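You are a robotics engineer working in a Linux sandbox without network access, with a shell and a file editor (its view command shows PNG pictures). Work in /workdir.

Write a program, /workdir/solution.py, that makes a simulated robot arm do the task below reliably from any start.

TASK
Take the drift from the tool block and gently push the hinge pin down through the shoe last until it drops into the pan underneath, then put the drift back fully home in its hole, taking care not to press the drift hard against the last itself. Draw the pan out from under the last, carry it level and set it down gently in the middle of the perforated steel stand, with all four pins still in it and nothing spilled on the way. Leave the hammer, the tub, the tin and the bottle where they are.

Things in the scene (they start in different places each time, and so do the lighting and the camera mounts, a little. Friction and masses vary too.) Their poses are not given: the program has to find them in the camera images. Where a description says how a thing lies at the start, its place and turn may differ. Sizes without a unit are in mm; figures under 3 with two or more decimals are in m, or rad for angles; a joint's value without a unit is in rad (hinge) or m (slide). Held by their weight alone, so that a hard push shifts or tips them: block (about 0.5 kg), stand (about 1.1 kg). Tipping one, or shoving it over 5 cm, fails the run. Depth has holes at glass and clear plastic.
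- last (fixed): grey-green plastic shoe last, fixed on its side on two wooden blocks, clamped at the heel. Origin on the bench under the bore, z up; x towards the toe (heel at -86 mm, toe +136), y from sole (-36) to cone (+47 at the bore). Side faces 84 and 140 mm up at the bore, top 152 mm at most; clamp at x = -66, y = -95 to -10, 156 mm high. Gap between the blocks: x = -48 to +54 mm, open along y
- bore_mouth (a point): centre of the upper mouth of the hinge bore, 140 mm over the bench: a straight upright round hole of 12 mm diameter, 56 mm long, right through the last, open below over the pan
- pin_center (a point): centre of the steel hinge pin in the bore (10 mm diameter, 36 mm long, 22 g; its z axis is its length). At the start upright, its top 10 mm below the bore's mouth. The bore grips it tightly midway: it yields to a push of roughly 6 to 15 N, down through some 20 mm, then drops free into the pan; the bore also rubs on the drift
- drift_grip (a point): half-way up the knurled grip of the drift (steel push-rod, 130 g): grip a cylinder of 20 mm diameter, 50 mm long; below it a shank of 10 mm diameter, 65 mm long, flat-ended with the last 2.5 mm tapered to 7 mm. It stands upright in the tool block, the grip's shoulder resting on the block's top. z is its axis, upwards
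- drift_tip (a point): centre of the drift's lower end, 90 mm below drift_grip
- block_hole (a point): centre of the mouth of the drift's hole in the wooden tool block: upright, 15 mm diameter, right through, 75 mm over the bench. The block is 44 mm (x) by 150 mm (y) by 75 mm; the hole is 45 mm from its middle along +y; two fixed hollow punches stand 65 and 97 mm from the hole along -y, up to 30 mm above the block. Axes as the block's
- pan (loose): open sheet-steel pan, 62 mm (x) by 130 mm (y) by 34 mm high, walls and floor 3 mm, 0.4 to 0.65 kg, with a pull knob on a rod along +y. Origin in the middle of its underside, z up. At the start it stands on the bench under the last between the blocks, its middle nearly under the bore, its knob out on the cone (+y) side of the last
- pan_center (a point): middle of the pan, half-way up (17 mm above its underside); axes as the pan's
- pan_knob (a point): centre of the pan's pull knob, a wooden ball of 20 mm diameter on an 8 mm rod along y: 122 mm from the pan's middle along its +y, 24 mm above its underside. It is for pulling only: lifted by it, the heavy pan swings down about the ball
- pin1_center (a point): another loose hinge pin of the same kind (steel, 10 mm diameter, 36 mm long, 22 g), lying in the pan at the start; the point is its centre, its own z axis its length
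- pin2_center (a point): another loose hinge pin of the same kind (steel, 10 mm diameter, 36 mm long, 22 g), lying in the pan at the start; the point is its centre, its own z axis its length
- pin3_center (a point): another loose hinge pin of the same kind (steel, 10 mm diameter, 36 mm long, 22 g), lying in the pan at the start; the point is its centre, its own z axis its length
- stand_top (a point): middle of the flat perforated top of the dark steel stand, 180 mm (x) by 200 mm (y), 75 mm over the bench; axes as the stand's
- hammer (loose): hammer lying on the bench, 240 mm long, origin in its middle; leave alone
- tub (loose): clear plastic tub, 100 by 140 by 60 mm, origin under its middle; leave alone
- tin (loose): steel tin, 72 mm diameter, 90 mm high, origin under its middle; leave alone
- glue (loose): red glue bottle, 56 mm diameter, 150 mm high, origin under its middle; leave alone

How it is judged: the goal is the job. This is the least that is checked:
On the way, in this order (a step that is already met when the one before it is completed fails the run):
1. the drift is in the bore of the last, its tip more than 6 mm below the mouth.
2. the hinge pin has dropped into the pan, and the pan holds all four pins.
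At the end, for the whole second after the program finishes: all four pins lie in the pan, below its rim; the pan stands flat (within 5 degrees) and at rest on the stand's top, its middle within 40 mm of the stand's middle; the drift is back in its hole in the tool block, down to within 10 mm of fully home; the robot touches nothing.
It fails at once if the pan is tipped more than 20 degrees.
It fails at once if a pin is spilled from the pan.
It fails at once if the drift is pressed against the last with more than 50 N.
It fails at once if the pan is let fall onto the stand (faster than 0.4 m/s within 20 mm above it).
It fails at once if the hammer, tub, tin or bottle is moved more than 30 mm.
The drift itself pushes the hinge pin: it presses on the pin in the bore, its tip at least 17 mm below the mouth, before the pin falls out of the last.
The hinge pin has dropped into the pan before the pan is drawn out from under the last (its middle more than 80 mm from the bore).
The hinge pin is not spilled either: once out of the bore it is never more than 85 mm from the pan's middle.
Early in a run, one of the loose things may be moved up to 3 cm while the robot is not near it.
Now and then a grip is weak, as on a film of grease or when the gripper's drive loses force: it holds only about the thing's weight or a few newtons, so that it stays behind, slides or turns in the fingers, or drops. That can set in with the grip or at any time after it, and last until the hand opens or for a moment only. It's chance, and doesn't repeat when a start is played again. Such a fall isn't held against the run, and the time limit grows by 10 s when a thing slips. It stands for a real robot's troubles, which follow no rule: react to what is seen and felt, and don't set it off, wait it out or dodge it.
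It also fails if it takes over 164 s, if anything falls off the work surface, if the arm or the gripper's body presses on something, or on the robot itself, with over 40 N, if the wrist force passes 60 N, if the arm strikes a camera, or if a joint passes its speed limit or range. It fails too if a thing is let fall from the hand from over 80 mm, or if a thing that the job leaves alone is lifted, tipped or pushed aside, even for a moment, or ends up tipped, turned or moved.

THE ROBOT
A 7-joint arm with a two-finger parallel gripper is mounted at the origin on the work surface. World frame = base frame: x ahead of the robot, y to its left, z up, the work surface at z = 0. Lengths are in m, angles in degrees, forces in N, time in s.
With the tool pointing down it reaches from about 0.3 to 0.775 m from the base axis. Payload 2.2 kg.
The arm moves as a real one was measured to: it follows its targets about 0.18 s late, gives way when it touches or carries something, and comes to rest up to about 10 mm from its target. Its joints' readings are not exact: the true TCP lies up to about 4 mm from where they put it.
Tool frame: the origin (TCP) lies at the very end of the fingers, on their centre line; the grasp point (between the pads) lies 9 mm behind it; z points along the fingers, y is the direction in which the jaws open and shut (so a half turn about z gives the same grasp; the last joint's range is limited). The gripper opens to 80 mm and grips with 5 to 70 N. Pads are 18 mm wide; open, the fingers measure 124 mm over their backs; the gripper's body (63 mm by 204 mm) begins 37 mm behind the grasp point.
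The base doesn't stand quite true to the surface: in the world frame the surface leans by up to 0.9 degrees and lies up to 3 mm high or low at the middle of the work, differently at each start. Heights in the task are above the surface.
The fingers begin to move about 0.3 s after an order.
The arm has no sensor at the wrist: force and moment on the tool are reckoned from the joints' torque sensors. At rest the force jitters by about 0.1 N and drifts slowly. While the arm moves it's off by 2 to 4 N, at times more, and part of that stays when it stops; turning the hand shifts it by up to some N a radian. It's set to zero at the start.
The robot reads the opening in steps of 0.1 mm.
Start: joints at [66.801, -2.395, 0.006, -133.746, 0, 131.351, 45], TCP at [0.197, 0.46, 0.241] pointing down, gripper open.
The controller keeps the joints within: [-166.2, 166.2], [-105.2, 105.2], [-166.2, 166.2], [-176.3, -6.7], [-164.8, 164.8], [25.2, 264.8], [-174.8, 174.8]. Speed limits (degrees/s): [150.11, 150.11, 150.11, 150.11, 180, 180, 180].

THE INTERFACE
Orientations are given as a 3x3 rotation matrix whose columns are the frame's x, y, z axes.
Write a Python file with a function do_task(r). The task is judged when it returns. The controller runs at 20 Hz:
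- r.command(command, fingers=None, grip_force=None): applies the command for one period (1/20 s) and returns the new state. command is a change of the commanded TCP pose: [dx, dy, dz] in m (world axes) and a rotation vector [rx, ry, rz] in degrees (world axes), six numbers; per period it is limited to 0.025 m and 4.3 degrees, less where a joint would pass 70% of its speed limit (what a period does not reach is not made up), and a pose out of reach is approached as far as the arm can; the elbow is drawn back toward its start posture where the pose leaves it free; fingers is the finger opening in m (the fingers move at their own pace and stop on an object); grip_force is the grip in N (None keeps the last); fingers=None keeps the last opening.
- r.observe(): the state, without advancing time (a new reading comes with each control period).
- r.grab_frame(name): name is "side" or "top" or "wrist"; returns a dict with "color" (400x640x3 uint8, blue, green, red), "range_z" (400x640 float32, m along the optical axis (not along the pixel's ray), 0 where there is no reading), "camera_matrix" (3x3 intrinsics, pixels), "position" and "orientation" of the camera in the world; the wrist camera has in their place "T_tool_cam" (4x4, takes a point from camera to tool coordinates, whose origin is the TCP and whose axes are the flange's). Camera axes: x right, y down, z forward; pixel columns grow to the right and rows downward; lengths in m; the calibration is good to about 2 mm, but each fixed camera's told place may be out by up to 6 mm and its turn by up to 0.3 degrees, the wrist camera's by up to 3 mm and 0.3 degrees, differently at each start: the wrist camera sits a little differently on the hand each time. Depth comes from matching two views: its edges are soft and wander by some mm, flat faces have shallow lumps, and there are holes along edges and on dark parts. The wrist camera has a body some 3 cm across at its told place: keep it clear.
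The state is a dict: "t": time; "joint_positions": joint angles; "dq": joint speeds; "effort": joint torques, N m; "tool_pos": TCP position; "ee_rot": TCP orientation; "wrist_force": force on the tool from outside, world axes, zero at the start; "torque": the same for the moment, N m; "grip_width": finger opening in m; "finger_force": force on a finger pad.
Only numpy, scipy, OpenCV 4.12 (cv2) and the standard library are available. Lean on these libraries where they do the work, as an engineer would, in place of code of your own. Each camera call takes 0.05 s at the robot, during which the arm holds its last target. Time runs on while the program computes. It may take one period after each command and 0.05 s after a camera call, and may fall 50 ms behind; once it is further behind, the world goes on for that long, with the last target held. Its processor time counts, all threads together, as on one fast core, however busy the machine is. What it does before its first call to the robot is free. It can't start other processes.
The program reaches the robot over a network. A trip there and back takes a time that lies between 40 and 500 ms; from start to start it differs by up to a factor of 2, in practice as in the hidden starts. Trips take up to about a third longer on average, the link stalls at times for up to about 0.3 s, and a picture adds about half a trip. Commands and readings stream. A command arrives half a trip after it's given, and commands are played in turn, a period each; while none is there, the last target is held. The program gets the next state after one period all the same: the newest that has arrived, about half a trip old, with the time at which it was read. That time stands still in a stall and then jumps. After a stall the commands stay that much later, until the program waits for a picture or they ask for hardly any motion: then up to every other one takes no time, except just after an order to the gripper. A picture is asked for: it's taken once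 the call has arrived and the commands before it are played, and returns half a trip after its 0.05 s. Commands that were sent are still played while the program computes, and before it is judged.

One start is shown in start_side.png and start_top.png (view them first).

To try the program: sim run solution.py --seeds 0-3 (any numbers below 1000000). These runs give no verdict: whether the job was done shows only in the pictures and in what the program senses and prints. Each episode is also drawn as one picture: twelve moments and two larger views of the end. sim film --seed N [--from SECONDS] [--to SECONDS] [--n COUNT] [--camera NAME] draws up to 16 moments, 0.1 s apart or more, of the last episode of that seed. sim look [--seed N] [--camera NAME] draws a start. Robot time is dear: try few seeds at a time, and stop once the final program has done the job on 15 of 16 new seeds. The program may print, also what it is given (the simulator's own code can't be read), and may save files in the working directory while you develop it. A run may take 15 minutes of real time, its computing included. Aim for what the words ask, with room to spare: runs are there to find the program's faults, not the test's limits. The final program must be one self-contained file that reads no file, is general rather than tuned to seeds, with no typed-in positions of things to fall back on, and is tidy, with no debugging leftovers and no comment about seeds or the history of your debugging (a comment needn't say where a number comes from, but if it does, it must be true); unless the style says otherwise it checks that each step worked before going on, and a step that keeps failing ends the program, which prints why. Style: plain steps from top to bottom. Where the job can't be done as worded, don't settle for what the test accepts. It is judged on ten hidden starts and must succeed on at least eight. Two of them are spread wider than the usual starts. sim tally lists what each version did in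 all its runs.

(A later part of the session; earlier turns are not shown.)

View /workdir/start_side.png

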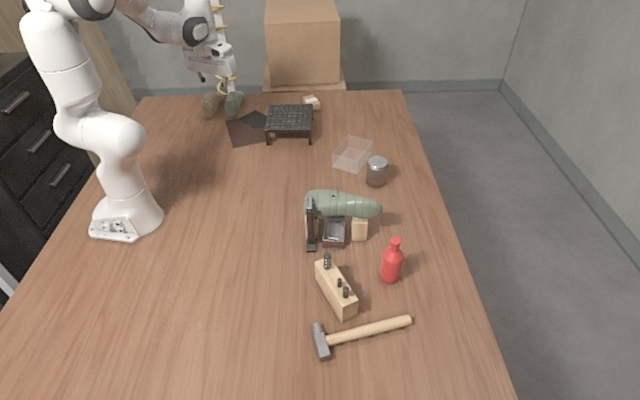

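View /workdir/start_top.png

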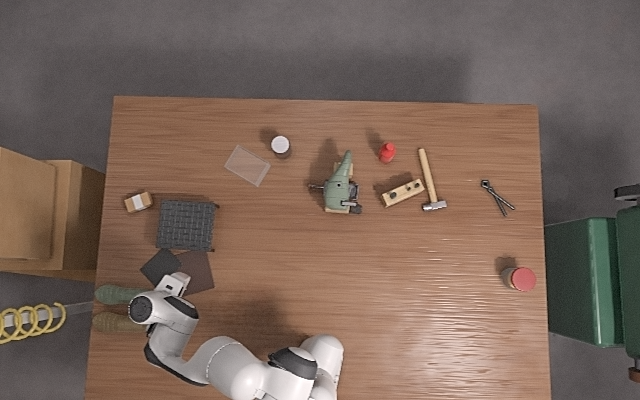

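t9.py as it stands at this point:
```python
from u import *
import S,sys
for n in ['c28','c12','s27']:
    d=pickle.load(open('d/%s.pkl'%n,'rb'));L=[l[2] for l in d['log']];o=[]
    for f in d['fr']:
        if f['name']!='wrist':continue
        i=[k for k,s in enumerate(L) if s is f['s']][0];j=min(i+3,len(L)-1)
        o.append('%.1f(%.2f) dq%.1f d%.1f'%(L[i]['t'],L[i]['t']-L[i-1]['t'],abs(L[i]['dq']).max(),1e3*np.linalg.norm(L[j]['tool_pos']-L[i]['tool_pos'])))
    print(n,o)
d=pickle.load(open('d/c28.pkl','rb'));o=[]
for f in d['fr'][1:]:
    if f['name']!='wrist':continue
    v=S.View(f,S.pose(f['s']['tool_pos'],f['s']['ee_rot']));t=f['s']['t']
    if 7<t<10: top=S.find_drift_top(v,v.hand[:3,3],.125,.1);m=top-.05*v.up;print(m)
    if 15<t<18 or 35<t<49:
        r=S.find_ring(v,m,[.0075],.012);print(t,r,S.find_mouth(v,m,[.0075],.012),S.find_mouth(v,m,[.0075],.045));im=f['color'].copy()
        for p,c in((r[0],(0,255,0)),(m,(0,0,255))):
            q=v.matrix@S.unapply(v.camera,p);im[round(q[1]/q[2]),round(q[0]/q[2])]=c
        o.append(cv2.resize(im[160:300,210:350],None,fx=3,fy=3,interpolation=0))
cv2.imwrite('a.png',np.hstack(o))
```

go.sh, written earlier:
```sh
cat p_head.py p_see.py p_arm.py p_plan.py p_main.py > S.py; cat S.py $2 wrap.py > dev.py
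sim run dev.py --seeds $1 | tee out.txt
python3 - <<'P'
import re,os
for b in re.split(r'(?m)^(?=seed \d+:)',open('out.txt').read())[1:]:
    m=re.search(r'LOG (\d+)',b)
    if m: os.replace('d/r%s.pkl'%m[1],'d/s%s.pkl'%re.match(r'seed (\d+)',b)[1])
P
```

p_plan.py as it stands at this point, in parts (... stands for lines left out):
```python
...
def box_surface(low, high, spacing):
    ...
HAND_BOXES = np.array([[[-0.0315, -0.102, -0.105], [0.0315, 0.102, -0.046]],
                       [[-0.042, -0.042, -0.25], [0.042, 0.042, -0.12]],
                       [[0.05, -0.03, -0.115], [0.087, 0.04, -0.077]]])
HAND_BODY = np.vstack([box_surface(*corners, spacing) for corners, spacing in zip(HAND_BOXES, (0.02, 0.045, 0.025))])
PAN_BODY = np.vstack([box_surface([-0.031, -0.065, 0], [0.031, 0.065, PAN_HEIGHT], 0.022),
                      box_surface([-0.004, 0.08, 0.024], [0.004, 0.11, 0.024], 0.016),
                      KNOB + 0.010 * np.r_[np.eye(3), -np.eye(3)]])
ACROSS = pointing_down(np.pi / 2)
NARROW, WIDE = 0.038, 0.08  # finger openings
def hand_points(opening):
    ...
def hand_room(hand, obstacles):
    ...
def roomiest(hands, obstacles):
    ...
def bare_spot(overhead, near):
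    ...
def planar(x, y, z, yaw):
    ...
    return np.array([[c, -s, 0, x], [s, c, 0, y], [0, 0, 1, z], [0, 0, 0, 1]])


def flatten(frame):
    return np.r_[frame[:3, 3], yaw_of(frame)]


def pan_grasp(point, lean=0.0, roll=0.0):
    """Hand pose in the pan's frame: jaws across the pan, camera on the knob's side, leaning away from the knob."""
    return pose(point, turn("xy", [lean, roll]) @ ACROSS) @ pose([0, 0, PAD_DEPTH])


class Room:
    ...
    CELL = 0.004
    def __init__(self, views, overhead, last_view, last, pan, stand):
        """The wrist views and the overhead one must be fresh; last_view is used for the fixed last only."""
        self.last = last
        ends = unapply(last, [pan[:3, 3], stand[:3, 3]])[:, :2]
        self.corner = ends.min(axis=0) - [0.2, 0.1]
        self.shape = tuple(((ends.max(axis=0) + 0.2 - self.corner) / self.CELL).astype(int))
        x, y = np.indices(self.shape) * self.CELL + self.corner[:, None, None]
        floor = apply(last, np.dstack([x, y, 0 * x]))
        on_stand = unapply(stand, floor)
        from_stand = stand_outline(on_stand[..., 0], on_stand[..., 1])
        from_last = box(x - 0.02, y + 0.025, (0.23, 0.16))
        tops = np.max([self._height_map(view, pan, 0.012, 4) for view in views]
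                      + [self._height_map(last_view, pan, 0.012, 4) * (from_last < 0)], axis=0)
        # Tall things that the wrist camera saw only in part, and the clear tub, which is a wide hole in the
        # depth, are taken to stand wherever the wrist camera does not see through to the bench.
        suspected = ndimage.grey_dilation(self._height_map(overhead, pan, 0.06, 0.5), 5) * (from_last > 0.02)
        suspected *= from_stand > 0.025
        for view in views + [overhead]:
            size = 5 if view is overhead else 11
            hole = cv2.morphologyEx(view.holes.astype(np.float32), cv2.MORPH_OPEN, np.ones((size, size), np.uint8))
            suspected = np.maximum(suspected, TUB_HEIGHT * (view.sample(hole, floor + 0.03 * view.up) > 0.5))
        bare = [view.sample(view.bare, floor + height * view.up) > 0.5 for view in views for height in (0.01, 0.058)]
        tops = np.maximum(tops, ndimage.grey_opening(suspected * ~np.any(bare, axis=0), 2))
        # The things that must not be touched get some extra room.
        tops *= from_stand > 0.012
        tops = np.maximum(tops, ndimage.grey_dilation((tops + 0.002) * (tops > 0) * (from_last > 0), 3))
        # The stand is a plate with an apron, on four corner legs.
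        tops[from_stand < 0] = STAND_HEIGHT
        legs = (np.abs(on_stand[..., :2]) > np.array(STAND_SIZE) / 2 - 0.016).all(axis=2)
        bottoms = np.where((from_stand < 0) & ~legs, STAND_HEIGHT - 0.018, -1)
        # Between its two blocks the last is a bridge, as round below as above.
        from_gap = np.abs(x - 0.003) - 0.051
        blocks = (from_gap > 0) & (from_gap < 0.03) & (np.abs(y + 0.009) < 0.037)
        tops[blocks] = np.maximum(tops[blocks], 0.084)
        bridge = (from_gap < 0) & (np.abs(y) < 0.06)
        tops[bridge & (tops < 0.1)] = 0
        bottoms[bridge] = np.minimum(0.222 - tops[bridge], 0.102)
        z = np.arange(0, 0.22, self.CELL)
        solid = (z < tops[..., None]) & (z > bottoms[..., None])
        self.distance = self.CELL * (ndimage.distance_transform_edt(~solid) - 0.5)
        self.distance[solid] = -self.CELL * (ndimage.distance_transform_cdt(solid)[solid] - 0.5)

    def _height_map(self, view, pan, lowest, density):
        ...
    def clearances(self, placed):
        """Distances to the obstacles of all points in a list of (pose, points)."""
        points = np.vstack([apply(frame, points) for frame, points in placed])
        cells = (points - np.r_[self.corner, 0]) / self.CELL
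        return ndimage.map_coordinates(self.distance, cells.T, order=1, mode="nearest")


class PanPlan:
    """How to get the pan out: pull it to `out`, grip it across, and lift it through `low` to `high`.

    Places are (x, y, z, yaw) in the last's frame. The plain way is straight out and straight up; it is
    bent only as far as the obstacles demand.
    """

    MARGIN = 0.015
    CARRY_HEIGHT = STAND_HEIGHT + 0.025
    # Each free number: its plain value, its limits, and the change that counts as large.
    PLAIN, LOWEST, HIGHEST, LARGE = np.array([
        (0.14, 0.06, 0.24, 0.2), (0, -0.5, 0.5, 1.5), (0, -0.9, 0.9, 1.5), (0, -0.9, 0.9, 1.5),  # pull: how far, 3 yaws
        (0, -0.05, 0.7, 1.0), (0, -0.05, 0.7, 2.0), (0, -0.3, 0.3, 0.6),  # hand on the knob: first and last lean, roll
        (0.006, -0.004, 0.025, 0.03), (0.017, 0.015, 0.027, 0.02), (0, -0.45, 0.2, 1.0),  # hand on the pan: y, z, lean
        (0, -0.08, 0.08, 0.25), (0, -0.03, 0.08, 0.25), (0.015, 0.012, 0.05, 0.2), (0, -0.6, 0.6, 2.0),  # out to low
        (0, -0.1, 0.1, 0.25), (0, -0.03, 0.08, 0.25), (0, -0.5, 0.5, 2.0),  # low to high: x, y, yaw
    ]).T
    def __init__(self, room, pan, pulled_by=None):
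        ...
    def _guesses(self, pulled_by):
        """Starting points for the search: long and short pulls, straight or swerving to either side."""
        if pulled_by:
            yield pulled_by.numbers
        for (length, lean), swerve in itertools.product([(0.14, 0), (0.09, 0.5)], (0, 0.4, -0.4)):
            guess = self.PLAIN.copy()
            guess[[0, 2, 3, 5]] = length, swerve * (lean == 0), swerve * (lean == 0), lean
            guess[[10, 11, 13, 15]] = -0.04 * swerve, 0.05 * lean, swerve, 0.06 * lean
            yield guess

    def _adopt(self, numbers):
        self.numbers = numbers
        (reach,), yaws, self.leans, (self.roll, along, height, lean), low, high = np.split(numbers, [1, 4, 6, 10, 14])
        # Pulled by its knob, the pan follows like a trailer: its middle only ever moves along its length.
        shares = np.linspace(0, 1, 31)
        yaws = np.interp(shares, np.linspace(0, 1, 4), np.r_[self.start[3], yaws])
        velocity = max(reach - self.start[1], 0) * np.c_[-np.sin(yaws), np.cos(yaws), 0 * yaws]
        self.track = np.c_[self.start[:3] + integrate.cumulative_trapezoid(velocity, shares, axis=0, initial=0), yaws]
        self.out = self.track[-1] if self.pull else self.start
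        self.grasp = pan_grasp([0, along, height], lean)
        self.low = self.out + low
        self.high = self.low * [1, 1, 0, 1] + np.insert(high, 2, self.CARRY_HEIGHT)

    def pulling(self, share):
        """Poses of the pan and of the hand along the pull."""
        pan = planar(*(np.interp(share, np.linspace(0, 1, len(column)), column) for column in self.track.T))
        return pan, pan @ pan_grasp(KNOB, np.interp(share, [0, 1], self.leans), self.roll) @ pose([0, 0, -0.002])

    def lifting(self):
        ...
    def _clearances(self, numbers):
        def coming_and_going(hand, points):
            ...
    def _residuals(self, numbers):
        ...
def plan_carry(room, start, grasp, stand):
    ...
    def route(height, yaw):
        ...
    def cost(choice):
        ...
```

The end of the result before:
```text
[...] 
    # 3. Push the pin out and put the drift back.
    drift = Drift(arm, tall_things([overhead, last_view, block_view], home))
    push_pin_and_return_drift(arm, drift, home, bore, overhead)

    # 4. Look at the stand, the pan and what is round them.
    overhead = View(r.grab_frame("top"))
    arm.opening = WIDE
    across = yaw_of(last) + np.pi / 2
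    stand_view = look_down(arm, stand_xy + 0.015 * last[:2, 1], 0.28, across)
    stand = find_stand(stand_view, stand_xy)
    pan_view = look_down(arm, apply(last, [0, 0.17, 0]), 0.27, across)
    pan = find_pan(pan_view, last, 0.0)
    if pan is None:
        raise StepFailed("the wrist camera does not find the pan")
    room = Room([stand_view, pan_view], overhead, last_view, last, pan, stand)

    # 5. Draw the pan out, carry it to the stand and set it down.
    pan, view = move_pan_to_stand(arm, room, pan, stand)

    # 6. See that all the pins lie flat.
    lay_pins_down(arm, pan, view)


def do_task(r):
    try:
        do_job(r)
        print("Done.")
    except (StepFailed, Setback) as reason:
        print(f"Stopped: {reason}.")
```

```bash
cd /workdir && time sim run solution.py --seeds 200-203 2>&1 | tail -60
```

```text
seed 200: ran (105.6 s, 4.65 s of it while the program computed)
  peaks (forces smoothed over 0.04 s; joint_speed as a share of its limit): {'wrist_N': 7.59, 'joint_speed': 0.34}
  printed:
    The hinge pin is pushed out.
    The drift is back home.
    The pan is on the stand, 4 mm from its middle.
    All pins lie below the rim; they cover as much of the floor as 4.1 pins.
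    Done.
seed 201: ran (124.23 s, 5.82 s of it while the program computed)
  peaks (forces smoothed over 0.04 s; joint_speed as a share of its limit): {'wrist_N': 10.02, 'joint_speed': 0.36}
  printed:
    The hinge pin is pushed out.
    The drift is back home.
    Setback: the grip on the pan gave way.
    The pan is on the stand, 4 mm from its middle.
    All pins lie below the rim; they cover as much of the floor as 4.1 pins.
    Done.
seed 202: ran (111.99 s, 4.74 s of it while the program computed)
  peaks (forces smoothed over 0.04 s; joint_speed as a share of its limit): {'wrist_N': 7.76, 'joint_speed': 0.31}
  printed:
    The hinge pin is pushed out.
    The drift is back home.
    The pan is on the stand, 4 mm from its middle.
    All pins lie below the rim; they cover as much of the floor as 3.9 pins.
    Done.
seed 203: ran (113.19 s, 3.38 s of it while the program computed)
  peaks (forces smoothed over 0.04 s; joint_speed as a share of its limit): {'wrist_N': 6.88, 'joint_speed': 0.51}
  printed:
    Setback: the drift slid in the fingers on its way out of the block.
    The hinge pin is pushed out.
    The drift is back home.
    The pan is on the stand, 5 mm from its middle.
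    All pins lie below the rim; they cover as much of the floor as 4.2 pins.
    Done.
seed 200 drawn, picture: /workdir/pics/film_64_200.png
seed 201 drawn, picture: /workdir/pics/film_64_201.png
seed 202 drawn, picture: /workdir/pics/film_64_202.png
seed 203 drawn, picture: /workdir/pics/film_64_203.png
4 run

real	4m20.156s
user	0m0.068s
sys	0m0.019s
```

View /workdir/pics/film_64_201.png

View /workdir/pics/film_64_203.png

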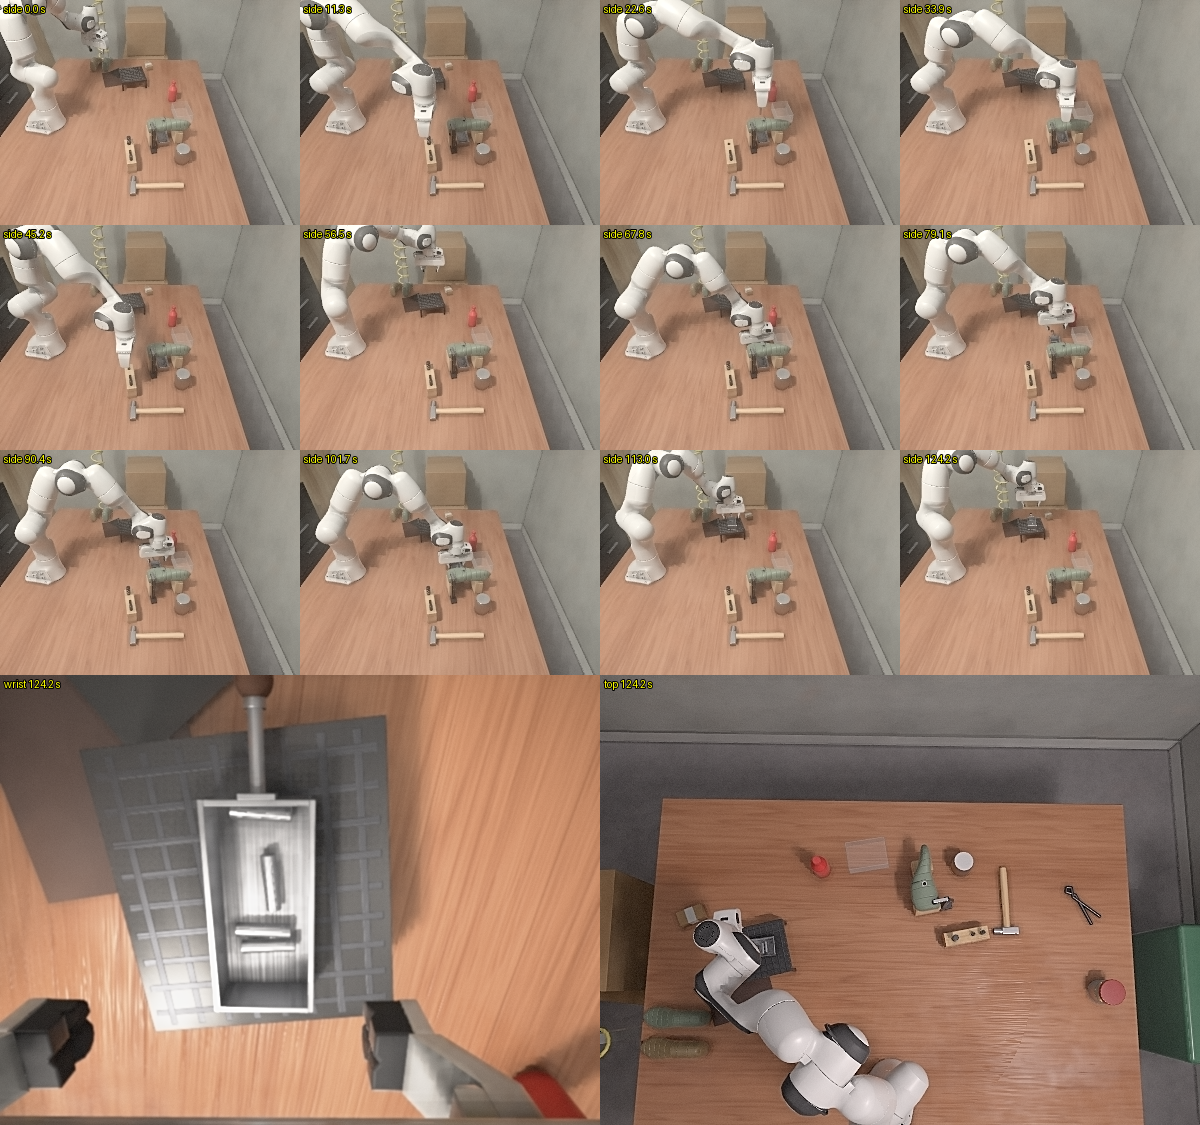

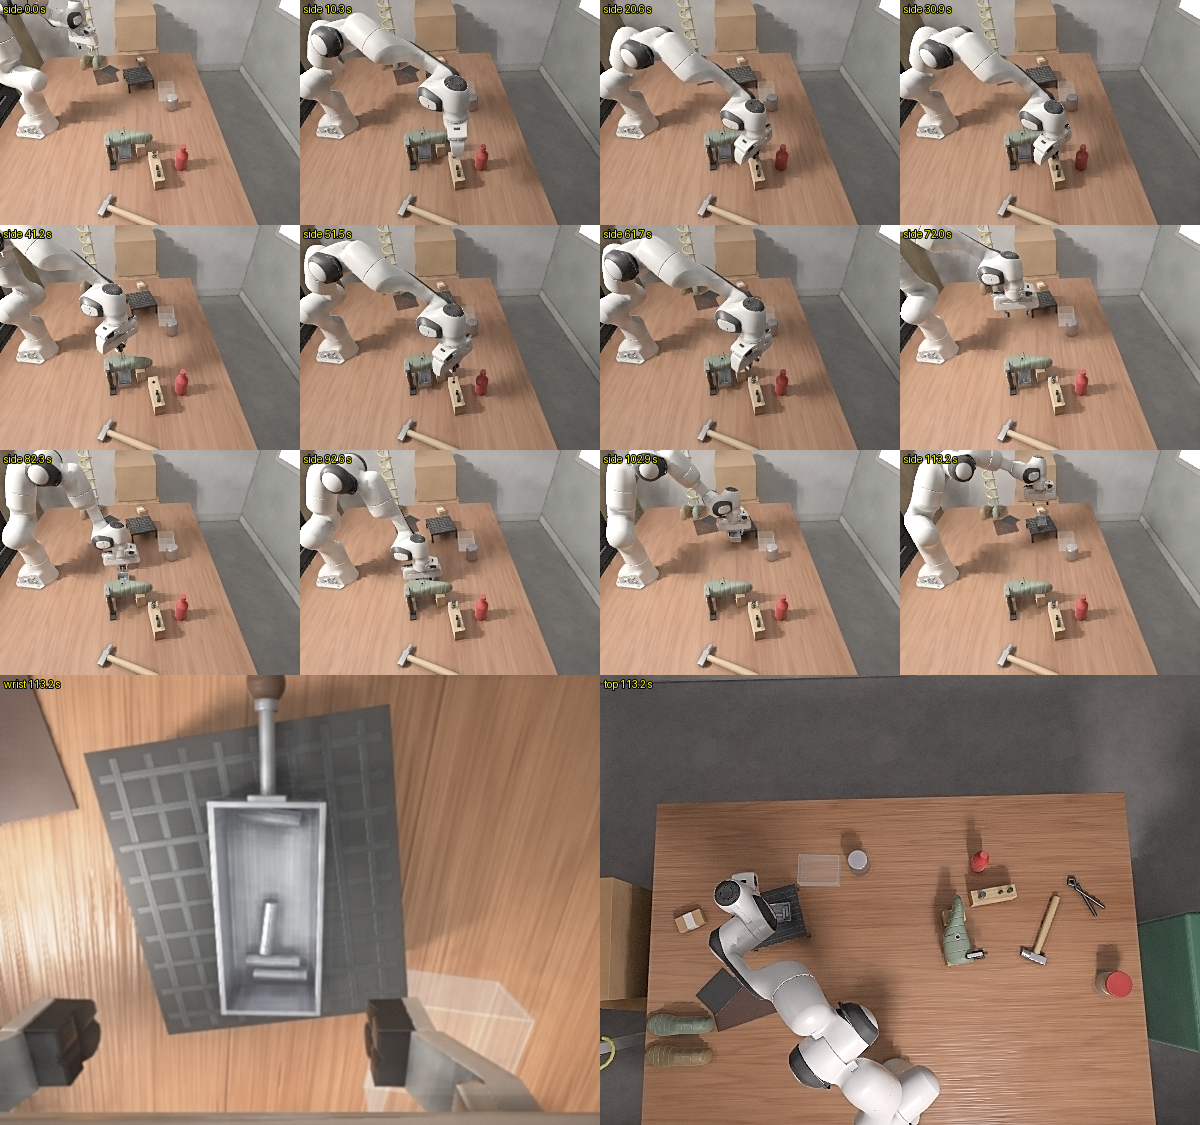

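```bash
cd /workdir && sim run solution.py --seeds 204-207 2>&1 | tail -60; sim tally | tail -3
```

```text
seed 204: ran (105.96 s, 5.25 s of it while the program computed)
  peaks (forces smoothed over 0.04 s; joint_speed as a share of its limit): {'wrist_N': 7.48, 'joint_speed': 0.37}
  printed:
    The hinge pin is pushed out.
    The drift is back home.
    The pan is on the stand, 5 mm from its middle.
    All pins lie below the rim; they cover as much of the floor as 4.2 pins.
    Done.
seed 205: ran (109.39 s, 5.08 s of it while the program computed)
  peaks (forces smoothed over 0.04 s; joint_speed as a share of its limit): {'wrist_N': 7.89, 'joint_speed': 0.33}
  printed:
    The hinge pin is pushed out.
    The drift is back home.
    The pan is on the stand, 4 mm from its middle.
    All pins lie below the rim; they cover as much of the floor as 4.1 pins.
    Done.
seed 206: ran (68.69 s, 7.5 s of it while the program computed)
  peaks (forces smoothed over 0.04 s; joint_speed as a share of its limit): {'wrist_N': 6.75, 'joint_speed': 0.36}
  printed:
    The hinge pin is pushed out.
    The drift is back home.
    Stopped: there is no room to get the pan out.
seed 207: ran (130.53 s, 13.12 s of it while the program computed)
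  peaks (forces smoothed over 0.04 s; joint_speed as a share of its limit): {'wrist_N': 6.41, 'joint_speed': 0.29}
  printed:
    The hinge pin is pushed out.
    The drift is back home.
    The pan is on the stand, 3 mm from its middle.
    All pins lie below the rim; they cover as much of the floor as 4.3 pins.
    Done.
seed 204 drawn, picture: /workdir/pics/film_68_204.png
seed 205 drawn, picture: /workdir/pics/film_68_205.png
seed 206 drawn, picture: /workdir/pics/film_68_206.png
seed 207 drawn, picture: /workdir/pics/film_68_207.png
4 run
version 14, dev.py: 1 runs, on seeds 16; peak wrist force 11 N, highest fall 70 mm, largest shift of a thing to be left alone 0 mm
version 15, dev.py: 6 runs, on seeds 100-105; peak wrist force 8 N, highest fall 55 mm, largest shift of a thing to be left alone 0 mm
version 16, solution.py as it stands: 8 runs, on seeds 200-207; peak wrist force 10 N, highest fall 54 mm, largest shift of a thing to be left alone 0 mm
```

View /workdir/pics/film_68_206.png

View /workdir/pics/film_68_207.png

```bash
cd /workdir && cat go.sh wrap.py t6.py; ls d
```

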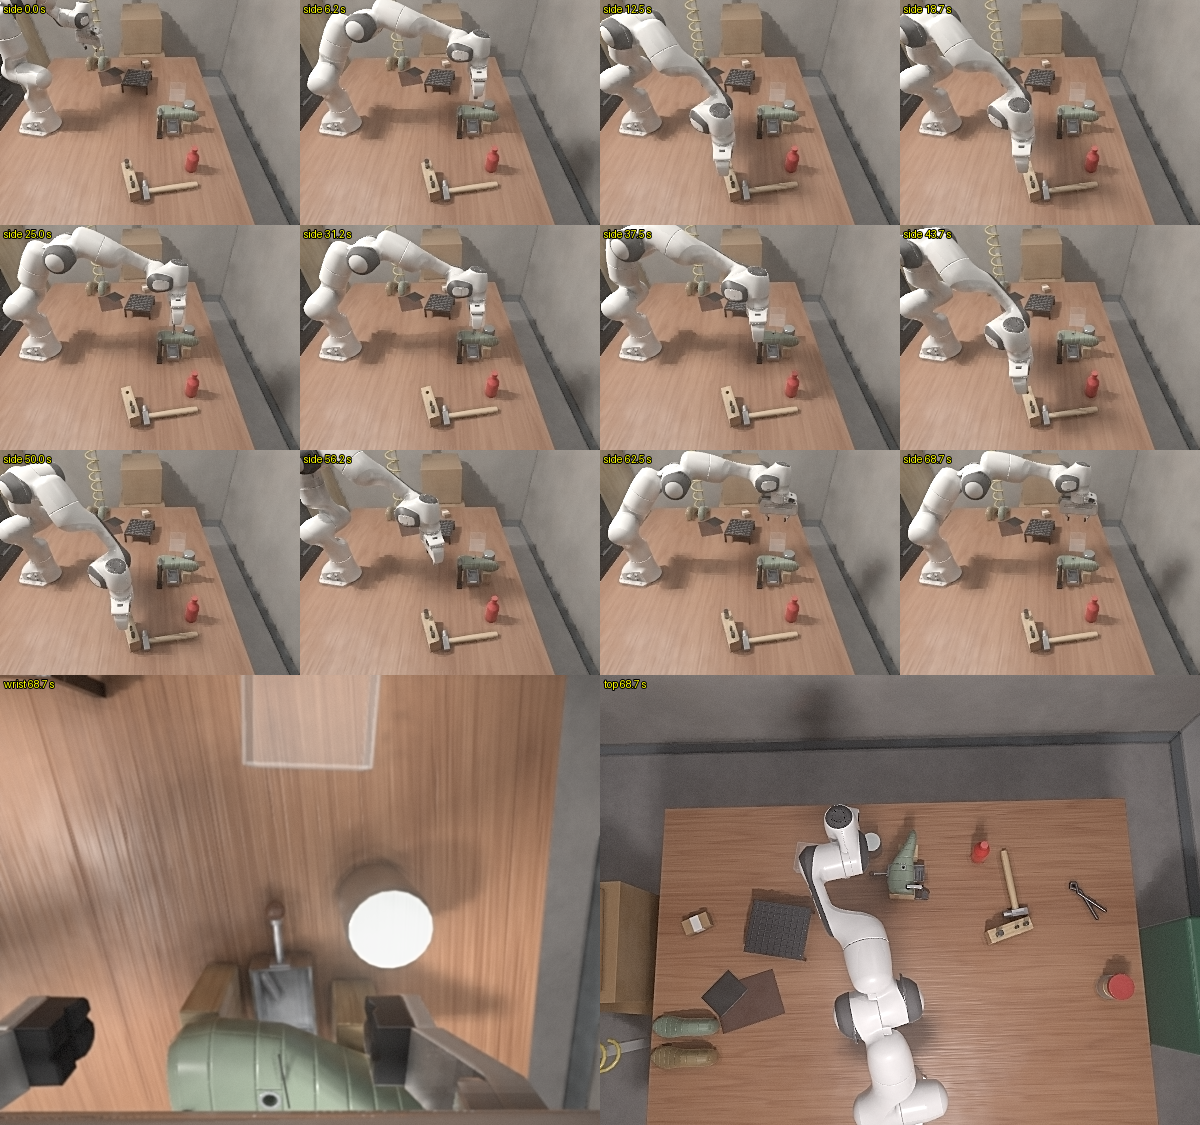

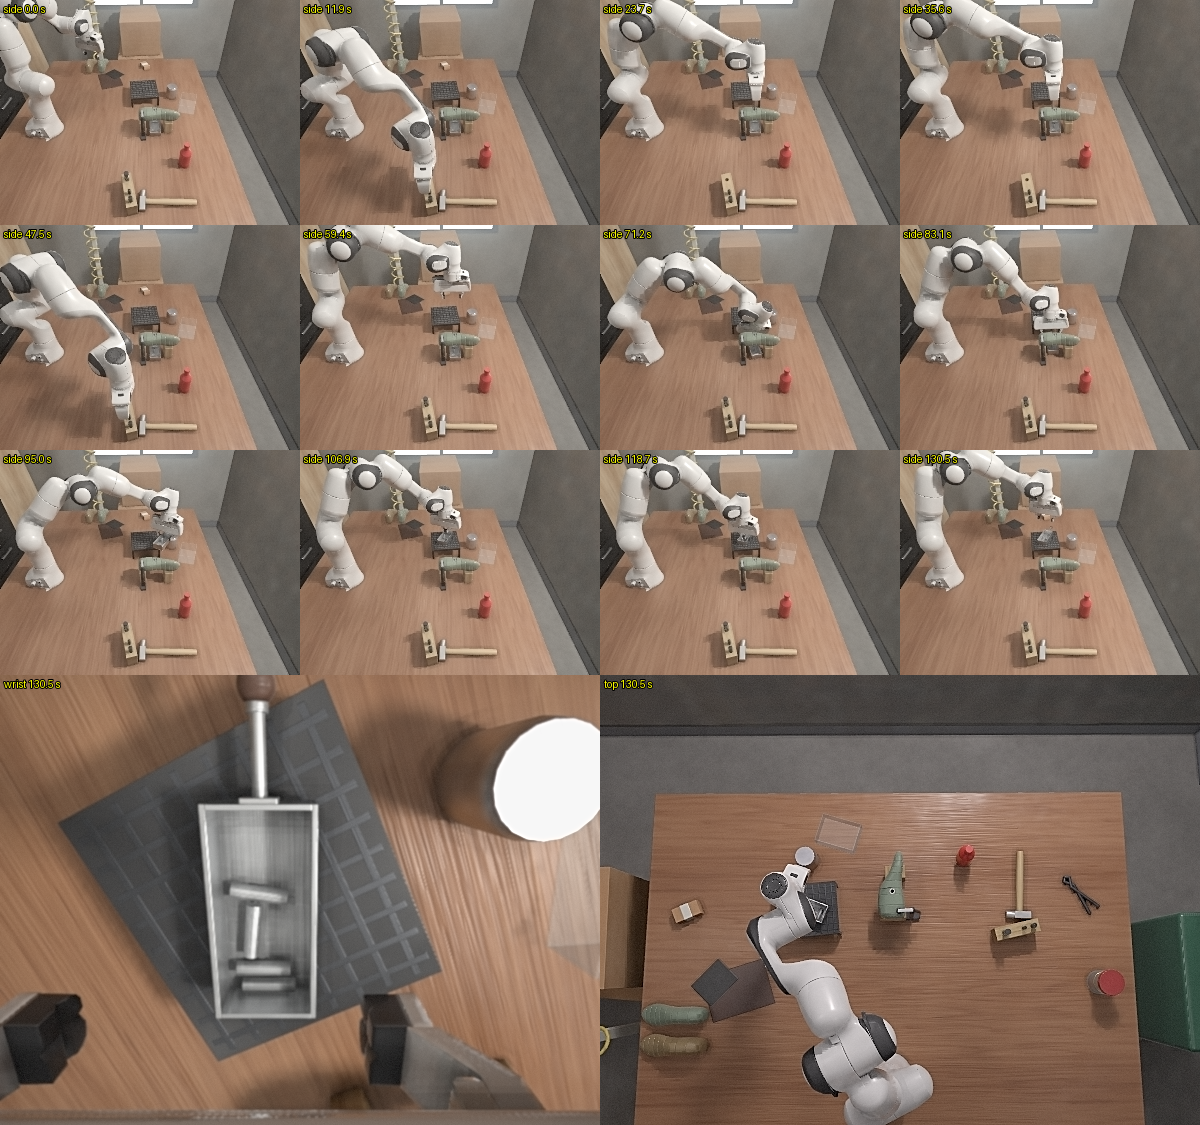

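```text
cat p_head.py p_see.py p_arm.py p_plan.py p_main.py > S.py; cat S.py $2 wrap.py > dev.py
sim run dev.py --seeds $1 | tee out.txt
python3 - <<'P'
import re,os
for b in re.split(r'(?m)^(?=seed \d+:)',open('out.txt').read())[1:]:
    m=re.search(r'LOG (\d+)',b)
    if m: os.replace('d/r%s.pkl'%m[1],'d/s%s.pkl'%re.match(r'seed (\d+)',b)[1])
P


# ======== logging wrapper (development only)
import pickle as _pk, time as _tm, builtins as _bi
_task = do_task
class _R:
    def __init__(s,r): s.r=r; s.log=[]; s.fr=[]; s.pend=None; s.p=r.observe()['tool_pos'].copy(); s.t=0; s.R=r.observe()["ee_rot"].copy()
    def observe(s): return s.r.observe()
    def command(s,c,fingers=None,grip_force=None):
        if HOOK: c,fingers,grip_force=HOOK(s,c,fingers,grip_force)
        st=s.r.command(c,fingers,grip_force); s.p=s.p+c[:3]; s.t=st['t']
        s.R=Rotation.from_rotvec(c[3:],degrees=True).as_matrix()@s.R; s.log.append((s.p,_ARM[0].goal.copy() if _ARM else None,st,s.R))
        if s.pend is not None: s.pend['s']=st; s.pend=None
        return st
    def grab_frame(s,n):
        f=s.r.grab_frame(n); g=dict(f); g['name']=n; s.fr.append(g); s.pend=g; return f
_ARM=[]; HOOK=globals().get('HOOK')
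_i=Arm.__init__
def _init(self,r): _i(self,r); _ARM.append(self)
Arm.__init__=_init
def do_task(r):
    global print
    np.set_printoptions(precision=4,suppress=True,linewidth=160)
    w=_R(r); n=_tm.time_ns()%10**13
    print=lambda *a:_bi.print('[%.1f]'%w.t,*a)
    try:
        _task(w); w.grab_frame('top')
    finally:
        _bi.print('LOG',n); _pk.dump({'log':w.log,'fr':w.fr},open('/workdir/d/r%d.pkl'%n,'wb'))
def _trace(obj,name,fmt):
    f=getattr(obj,name) if obj else globals()[name]
    def g(*a,**k):
        o=f(*a,**k); print('   .',name,*fmt(o,*a)); return o
    if obj: setattr(obj,name,g)
    else: globals()[name]=g
_mm=lambda v:np.round(np.asarray(v)*1e3,1)
_trace(Drift,'measure',lambda o,s,*a:(_mm(o),_mm(s.held[:3,3]),round(np.degrees(s.held[0,2]),1)))
_trace(Drift,'push_pin',lambda o,s,h:(_mm(s.depth(h,s.arm.hand)),))
_trace(Drift,'choose_yaw',lambda o,s,*a:(round(np.degrees(s.yaw)),))
_trace(Arm,'settle',lambda o,s,t,p=(0,0,0):(_mm(s.error(p)),))
_trace(PanPlan,'__init__',lambda o,s,*a:(s.start,_mm(s.clearance),'out',s.out,s.leans,round(s.roll,2),'low',s.low,'high',s.high,s.grasp[1:3,3],round(s.grasp[1,2],2)))
_trace(None,'find_mouth',lambda o,v,g,*a:(None if o is None else _mm(o-g),))
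_trace(None,'plan_carry',lambda o,*a:(o[-1],))
_trace(None,'find_lying_drift',lambda o,*a:(None if o is None else flatten(o),))
from u import *
import S,sys,time
def scene(fn):
    d=pickle.load(open(fn,'rb'));lxy,b,sxy=S.survey(S.View(d['fr'][0]))
    F=[f for f in d['fr'][1:] if 's' in f and f['name']=='wrist'];mk=lambda f:S.View(f,S.pose(f['s']['tool_pos'],f['s']['ee_rot']))
    lv=mk(F[0]);m=S.find_mouth(lv,lv.at_height(lxy,.14),S.BORE_RINGS,.035);last=S.find_last(lv,m)
    k=[i for i,f in enumerate(F) if f['s']['tool_pos'][1]>.15 and f['s']['tool_pos'][2]>.25][0]
    sv,pv=mk(F[k]),mk(F[k+1]);stand=S.find_stand(sv,sxy);pan=S.find_pan(pv,last,0)
    return S.Room([sv,pv],S.View([f for f in d['fr'] if f['name']=='top'][-1]),lv,last,pan,stand),pan,stand,pv
def draw(room,plan):
    D=room.distance;tops=((D<0)*np.arange(D.shape[2])).max(2)*room.CELL
    im=cv2.resize(cv2.applyColorMap((tops/.16*255).clip(0,255).astype('u1'),cv2.COLORMAP_TURBO),None,fx=6,fy=6,interpolation=0)
    def dots(P,c):
        for p in P: cv2.circle(im,tuple((((p[:2]-room.corner)/room.CELL+.5)*6).astype(int)[::-1]),1,c,-1)
    dots(S.apply(S.planar(*plan.start),S.PAN_BODY),(150,150,150));dots(S.apply(S.planar(*plan.out),S.PAN_BODY),(255,255,255));dots(S.apply(S.planar(*plan.high),S.PAN_BODY),(255,0,255))
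    H=S.hand_points(.08);H=H[H[:,2]>-.05];dots(S.apply(S.planar(*plan.out)@plan.grasp,H),(0,0,0))
    o=np.zeros((680,800,3),'u1');im=im[-680:,:800];o[:im.shape[0],:im.shape[1]]=im;return o
if __name__=='__main__':
    o=[]
    for fn in sys.argv[1:]:
        room,pan,stand,pv=scene('d/%s.pkl'%fn);t=time.time();plan=S.PanPlan(room,pan)
        print(fn,round(time.time()-t,1),round(plan.clearance*1e3,1),plan.out,plan.leans,plan.roll,plan.grasp[1:3,3],plan.grasp[1,2],plan.low,plan.high,np.degrees(S.yaw_of(room.last)))
        o.append(np.vstack([draw(room,plan),cv2.resize(pv.color,(800,500))]))
    cv2.imwrite('a.png',np.hstack(o))
a18.pkl
a22.pkl
a28.pkl
a3.pkl
b18.pkl
b27.pkl
b28.pkl
c12.pkl
c14.pkl
c28.pkl
c33.pkl
drop3.pkl
e1_17748906.pkl
e1_17751534.pkl
e2_217876.pkl
id1.pkl
id2.pkl
ok2.pkl
s1.pkl
s100.pkl
s101.pkl
s102.pkl
s103.pkl
s104.pkl
s105.pkl
s12.pkl
s13.pkl
s14.pkl
s15.pkl
s16.pkl
s18.pkl
s2.pkl
s22.pkl
s27.pkl
s28.pkl
s3.pkl
s33.pkl
top
top.txt
```

```bash
cd /workdir && bash go.sh 206 | tail -20; python3 t6.py s206
```

View /workdir/a.png

```text
    [20.6]    . choose_yaw 0
    [23.9]    . measure 0.2 [-0.7 -0.3 80.4] 0.5
    [23.9]    . find_mouth [ 0.9 -0.1  0.9]
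    [28.1]    . settle [ 0.6  0.2 -1.3]
    [30.6]    . measure 0.2 [-0.6 -0.3 80.2] 0.4
    [34.7]    . measure 0.2 [-1.9 -0.3 79.9] 1.4
    [34.7]    . push_pin 45.4
    [34.7] The hinge pin is pushed out.
    [36.6]    . measure 0.2 [-2.7 -0.1 79.6] 1.8
    [37.6]    . choose_yaw 0
    [41.4]    . measure 0.0 [-3.  -0.3 79.6] 2.0
    [41.4]    . find_mouth [0.3 1.1 1. ]
    [46.3]    . settle [-0.5 -0.3 -1.4]
    [48.9]    . measure 0.2 [-3.  -0.4 79.9] 2.0
    [55.2] The drift is back home.
    [63.9]    . __init__ [ 0.0076 -0.0057  0.      0.1257] -8.8 out [-0.079   0.1551  0.      0.5063] [-0.05   -0.0231] -0.3 low [-0.0788  0.1546  0.0191  0.5087] high [-0.0786  0.154   0.1     0.5091] [0.0045 0.0081] 0.1
    [63.9] Stopped: there is no room to get the pan out.
    LOG 3174829166937
seed 206 drawn, picture: /workdir/pics/film_69_206.png
1 run
s206 7.4 -9.9 [-0.0605  0.113   0.      0.757 ] [-0.05 -0.05] -0.29999999999999993 [-0.0002  0.0187] -0.3937886001910051 [-0.02    0.1235  0.05    0.2705] [-0.0015  0.1486  0.1     0.3412] -7.994193252242526
```

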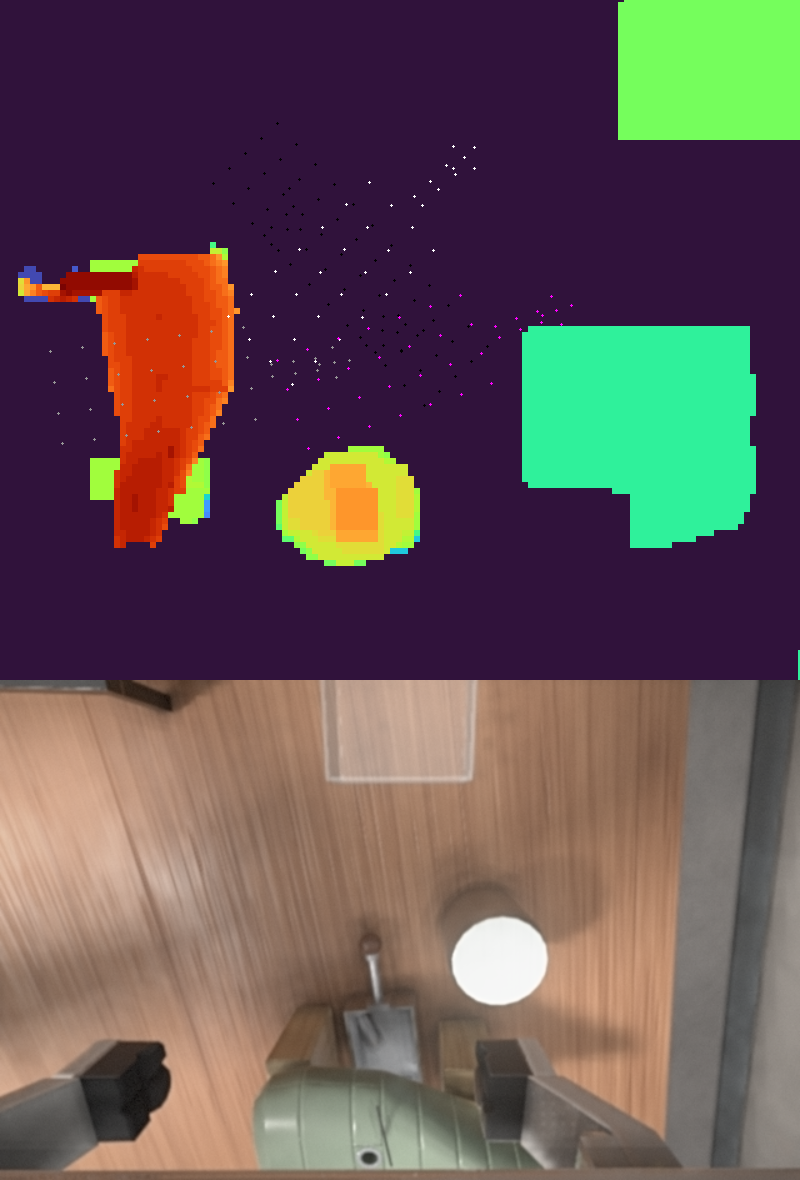

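```bash
cd /workdir && cat > t9.py <<'E'
from t6 import *
np.set_printoptions(linewidth=250)
orig=S.Room._height_map; maps=[]
def hm(s,*a):
    o=orig(s,*a); maps.append(o); return o
S.Room._height_map=hm
room,pan,stand,pv=scene('d/s206.pkl')
D=room.distance;tops=((D<0)*np.arange(D.shape[2])).max(2)*room.CELL
i,j=((np.array([0.05,0.06])-room.corner)/.004).astype(int)
print(room.corner+.004*np.array([i,j]))
for m in (maps[1],maps[3],tops): print((m[i:i+26,j:j+28]*1e3).round().astype(int)); print()
E
python3 t9.py
```

```text
[0.0499 0.0583]
[[ 0  0  0  0  0  0  0  0  0  0  0  0  0  0  0  0  0  0  0  0  0  0  0  0  0  0  0  0]
 [ 0  0  0  0  0  0  0  0  0  0  0  0  0  0  0  0  0  0 79 78  0  0  0  0  0  0  0  0]
 [ 0  0  0  0  0  0  0  0  0  0  0  0  0  0 89 91 92 92 92 92 90 81 75  0  0  0  0  0]
 [ 0  0  0  0  0  0  0  0  0  0  0  0  0 90 92 92 92 92 92 92 92 92 83 80  0  0  0  0]
 [ 0  0  0  0  0  0  0  0  0  0  0  0 91 92 92 92 92 92 92 92 92 92 92 83 49  0  0  0]
 [ 0  0  0  0  0  0  0  0  0  0  0 91 92 92 92 92 92 92 92 92 92 92 92 91 81  0  0  0]
 [ 0  0  0  0  0  0  0  0  0  0 90 92 92 92 92 92 92 92 92 92 92 92 92 92 91 79  0  0]
 [ 0  0  0  0  0  0  0  0  0  0 92 92 92 93 92 92 92 92 92 92 92 92 92 92 92 81  0  0]
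 [ 0  0  0  0  0  0  0  0  0 90 92 92 92 92 92 92 92 92 93 92 92 92 92 93 92 89 77  0]
 [ 0  0  0  0  0  0  0  0  0 91 92 92 92 92 92 92 92 92 92 92 92 92 92 92 92 90 77  0]
 [ 0  0  0  0  0  0  0  0  0 91 92 92 92 92 92 92 92 92 92 92 92 92 92 92 92 91 78  0]
 [ 0  0  0  0  0  0  0  0  0 92 92 92 92 92 92 92 92 92 92 92 92 93 92 92 92 90 76  0]
 [ 0  0  0  0  0  0  0  0  0  0 92 92 92 92 92 92 92 92 92 92 92 92 92 92 92 87 72  0]
 [ 0  0  0  0  0  0  0  0  0  0 92 92 92 92 92 92 92 92 92 92 92 92 92 92 92 84  0  0]
 [ 0  0  0  0  0  0  0  0  0  0 90 91 92 92 92 92 92 92 92 92 92 92 92 92 92  0  0  0]
 [ 0  0  0  0  0  0  0  0  0  0  0 91 92 92 92 92 92 92 92 92 92 92 92 92 82  0  0  0]
 [ 0  0  0  0  0  0  0  0  0  0  0  0 91 91 92 92 92 92 92 92 92 92 92  0  0  0  0  0]
 [ 0  0  0  0  0  0  0  0  0  0  0  0  0 91 92 92 92 92 92 92 92 91  0  0  0  0  0  0]
 [ 0  0  0  0  0  0  0  0  0  0  0  0  0  0  0  0 90  0  0  0  0  0  0  0  0  0  0  0]
 [ 0  0  0  0  0  0  0  0  0  0  0  0  0  0  0  0  0  0  0  0  0  0  0  0  0  0  0  0]
 [ 0  0  0  0  0  0  0  0  0  0  0  0  0  0  0  0  0  0  0  0  0  0  0  0  0  0  0  0]
 [ 0  0  0  0  0  0  0  0  0  0  0  0  0  0  0  0  0  0  0  0  0  0  0  0  0  0  0  0]
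 [ 0  0  0  0  0  0  0  0  0  0  0  0  0  0  0  0  0  0  0  0  0  0  0  0  0  0  0  0]
 [ 0  0  0  0  0  0  0  0  0  0  0  0  0  0  0  0  0  0  0  0  0  0  0  0  0  0  0  0]
 [ 0  0  0  0  0  0  0  0  0  0  0  0  0  0  0  0  0  0  0  0  0  0  0  0  0  0  0  0]
 [ 0  0  0  0  0  0  0  0  0  0  0  0  0  0  0  0  0  0  0  0  0  0  0  0  0  0  0  0]]

[[  0   0   0   0   0   0   0   0   0   0   0   0   0  69 101 122   0   0   0   0   0   0   0   0   0   0   0   0]
 [  0   0   0   0   0   0   0   0   0   0   0   0  72  90  99 116   0   0   0   0   0   0   0   0   0   0   0   0]
 [  0   0   0   0   0   0   0   0   0   0   0  90  99  99  99 116   0   0   0   0   0   0   0   0   0   0   0   0]
 [  0   0   0   0   0   0   0   0   0   0  91  96  97  97  97  97 110   0   0   0   0   0   0   0   0   0   0   0]
 [  0   0   0   0   0   0   0   0   0  83  94  96  97  97  97  97 109   0   0   0   0   0   0   0   0   0   0   0]
 [  0   0   0   0   0   0   0   0   0  93  94 100  97  97  97  97 109   0   0   0   0   0   0   0   0   0   0   0]
 [  0   0   0   0   0   0   0   0  62  89  96 100  97  97  97  98 101   0   0   0   0   0   0   0   0   0   0   0]
 [  0   0   0   0   0   0   0   0  63  84  99 100 102  98  98  98 101   0   0   0   0   0   0   0   0   0   0   0]
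 [  0   0   0   0   0   0   0   0  63  84 100 100 100  99  99  99  99   0   0   0   0   0   0   0   0   0   0   0]
 [  0   0   0   0   0   0   0   0  71  84  94  96 100  99  99  99  99 107   0   0   0   0   0   0   0   0   0   0]
 [  0   0   0   0   0   0   0   0  68  86  94  96 100  99  99  99  99 108 116   0   0   0   0   0   0   0   0   0]
 [  0   0   0   0   0   0   0   0   0  78  88  88  88  93  95 100 100 100 111   0   0   0   0   0   0   0   0   0]
 [  0   0   0   0   0   0   0   0   0  67  67  84  86  93  93  95  96  96 111   0   0   0   0   0   0   0   0   0]
 [  0   0   0   0   0   0   0   0   0   0   0  77  77  93  93  92  92  92  95   0   0   0   0   0   0   0   0   0]
 [  0   0   0   0   0   0   0   0   0   0   0   0  71  75  85  85  86  86  86  94   0   0   0   0   0   0   0   0]
 [  0   0   0   0   0   0   0   0   0   0   0   0   0  75  75  84  84  85   0   0   0   0   0   0   0   0   0   0]
 [  0   0   0   0   0   0   0   0   0   0   0   0   0   0   0   0  74   0   0   0   0   0   0   0   0   0   0   0]
 [  0   0   0   0   0   0   0   0   0   0   0   0   0   0   0   0   0   0   0   0   0   0   0   0   0   0   0   0]
 [  0   0   0   0   0   0   0   0   0   0   0   0   0   0   0   0   0   0   0   0   0   0   0   0   0   0   0   0]
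 [  0   0   0   0   0   0   0   0   0   0   0   0   0   0   0   0   0   0   0   0   0   0   0   0   0   0   0   0]
 [  0   0   0   0   0   0   0   0   0   0   0   0   0   0   0   0   0   0   0   0   0   0   0   0   0   0   0   0]
 [  0   0   0   0   0   0   0   0   0   0   0   0   0   0   0   0   0   0   0   0   0   0   0   0   0   0   0   0]
 [  0   0   0   0   0   0   0   0   0   0   0   0   0   0   0   0   0   0   0   0   0   0   0   0   0   0   0   0]
 [  0   0   0   0   0   0   0   0   0   0   0   0   0   0   0   0   0   0   0   0   0   0   0   0   0   0   0   0]
 [  0   0   0   0   0   0   0   0   0   0   0   0   0   0   0   0   0   0   0   0   0   0   0   0   0   0   0   0]
 [  0   0   0   0   0   0   0   0   0   0   0   0   0   0   0   0   0   0   0   0   0   0   0   0   0   0   0   0]]

[[  0   0   0   0   0   0   0   0   0   0   0   0   0   0   0   0   0  80  80  80  80  80  80   0   0   0   0   0]
 [  0   0   0   0   0   0   0   0   0   0   0   0   0  88  92  92  92  92  92  92  92  92  80  76   0   0   0   0]
 [  0   0   0   0   0   0   0   0   0   0   0   0  92  92  92  92  92  92  92  92  92  92  92  84  84   0   0   0]
 [  0   0   0   0   0   0   0   0   0   0   0  92  92  92 112 112 112 112 112 112  92  92  92  92  92  92  92   0]
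 [  0   0   0   0   0   0   0   0   0   0  92 100 100 108 112 112 112 112 112 112  92  92  92  92  92  92  92   0]
 [  0   0   0   0   0   0   0   0   0 100 100 100 100 108 112 112 112 112 112 112  92  92  92  92  92  96  96  96]
 [  0   0   0   0   0   0   0   0 100 100 100 100 100 108 112 112 112 112 112 112 108  92  92  92  92  96  96  96]
 [  0   0   0   0   0   0   0 100 100 100 100 100 100 108 108 116 116 116 116 116 116 116  92  92  92  96  96  96]
 [  0   0   0   0   0   0  88 100 100 100 100 100 100 108 108 116 116 116 116 116 116 116  92  92  92  96  96  96]
 [  0   0   0   0   0  72  88 100 100 100 100 100 100 100 108 116 116 116 116 116 116 116  92  92  92  96  96  96]
 [  0   0   0   0   0  72  88 100 100 100 100 100 100 100 108 116 116 116 116 116 116 116  92  92  92  96  96  96]
 [  0   0   0   0   0  72  88 100 100 100 100 100 100 100 108 116 116 116 116 116 116 116  96  92  92  96  96  96]
 [  0   0   0   0   0  72  88  96  96 100 100 100 100 100 108 116 116 116 116 116 116 116  96  92  92  92  92  92]
 [  0   0   0   0   0  68  88  96  96 100 100 100 100 100 108 116 116 116 116 116 116 116  96  92  92  92  92  92]
 [  0   0   0   0   0   0  80  88  88  92  92  96 100 100 100 112 112 112 112 112 112 112  96  92  92  92  88  88]
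 [  0   0   0   0   0   0  68  68  84  92  92  92  96  96  96 112 112 112 112 112 112 112  96  92  92  92  84  84]
 [  0   0   0   0   0   0   0   0  76  76  92  92  92  92  92  96  96  96  96  96  96  96  96  92  92  84  80  80]
 [  0   0   0   0   0   0   0   0   0  72  76  92  92  92  92  92  96  96  96  96  96  96  96  92  44  44  44   0]
 [  0   0   0   0   0   0   0   0   0   0  76  76  92  92  92  92  92  92  92  92  92  92  92   0   0   0   0   0]
 [  0   0   0   0   0   0   0   0   0   0   0   0   0  72  72  88  88  88  72  72   0   0   0   0   0   0   0   0]
 [  0   0   0   0   0   0   0   0   0   0   0   0   0   0   0   0   0   0   0   0   0   0   0   0   0   0   0   0]
 [  0   0   0   0   0   0   0   0   0   0   0   0   0   0   0   0   0   0   0   0   0   0   0   0   0   0   0   0]
 [  0   0   0   0   0   0   0   0   0   0   0   0   0   0   0   0   0   0   0   0   0   0   0   0   0   0   0   0]
 [  0   0   0   0   0   0   0   0   0   0   0   0   0   0   0   0   0   0   0   0   0   0   0   0   0   0   0   0]
 [  0   0   0   0   0   0   0   0   0   0   0   0   0   0   0   0   0   0   0   0   0   0   0   0   0   0   0   0]
 [  0   0   0   0   0   0   0   0   0   0   0   0   0   0   0   0   0   0   0   0   0   0   0   0   0   0   0   0]]
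```

```bash
cd /workdir && cp p_plan.py p_plan.bak && python3 - <<'E'
s=open('p_plan.py').read()
def rep(a,b):
    global s
    assert s.count(a)==1,a
    s=s.replace(a,b)
rep('''        suspected = ndimage.grey_dilation(self._height_map(overhead, pan, 0.06, 0.5), 5) * (from_last > 0.02)
        suspected *= from_stand > 0.025
''','''        suspected = ndimage.grey_dilation(ndimage.median_filter(self._height_map(overhead, pan, 0.06, 0.5), 3), 5)
        suspected *= (from_last > 0.02) & (from_stand > 0.025) & (suspected > ndimage.grey_dilation(tops, 7) + 0.02)
''')
rep('''def pan_grasp(point, lean=0.0, roll=0.0):''','''def pan_grasp(point, lean=0.0, roll=0.0, twist=0.0):''')
rep('''turn("xy", [lean, roll])''','''turn("xyz", [lean, roll, twist])''')
rep('''        (0, -0.05, 0.7, 1.0), (0, -0.05, 0.7, 2.0), (0, -0.3, 0.3, 0.6),  # hand on the knob: first and last lean, roll
''','''        (0, -0.2, 0.7, 1.0), (0, -0.2, 0.7, 2.0),  # hand on the knob: first and last lean
        (0, -0.5, 0.5, 0.6), (0, -0.35, 0.35, 0.6),  # hand on the knob: roll, twist
''')
rep('''            guess[[10, 11, 13, 15]] =''','''            guess[[11, 12, 14, 16]] =''')
rep('''        (reach,), yaws, self.leans, (self.roll, along, height, lean), low, high = np.split(numbers, [1, 4, 6, 10, 14])
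''','''        (reach,), yaws, self.leans, self.slant, on_pan, low, high = np.split(numbers, [1, 4, 6, 8, 11, 15])
''')
rep('''pan_grasp([0, along, height], lean)''','''pan_grasp([0, *on_pan[:2]], on_pan[2])''')
rep('''self.leans), self.roll)''','''self.leans), *self.slant)''')
open('p_plan.py','w').write(s)
E
sed -i 's/plan.roll/plan.slant/' t6.py; sed -i 's/round(s.roll,2)/s.slant/' wrap.py
cat p_head.py p_see.py p_arm.py p_plan.py p_main.py > S.py;  python3 t6.py s206
```

```text
s206 3.2 7.9 [-0.0334  0.1366  0.      0.5366] [0.0002 0.0032] [-0.4996 -0.0035] [0.0078 0.011 ] -0.18738908501285145 [-0.0415  0.1382  0.0435  0.5625] [-0.0414  0.1418  0.1     0.56  ] -7.994193252242526
```

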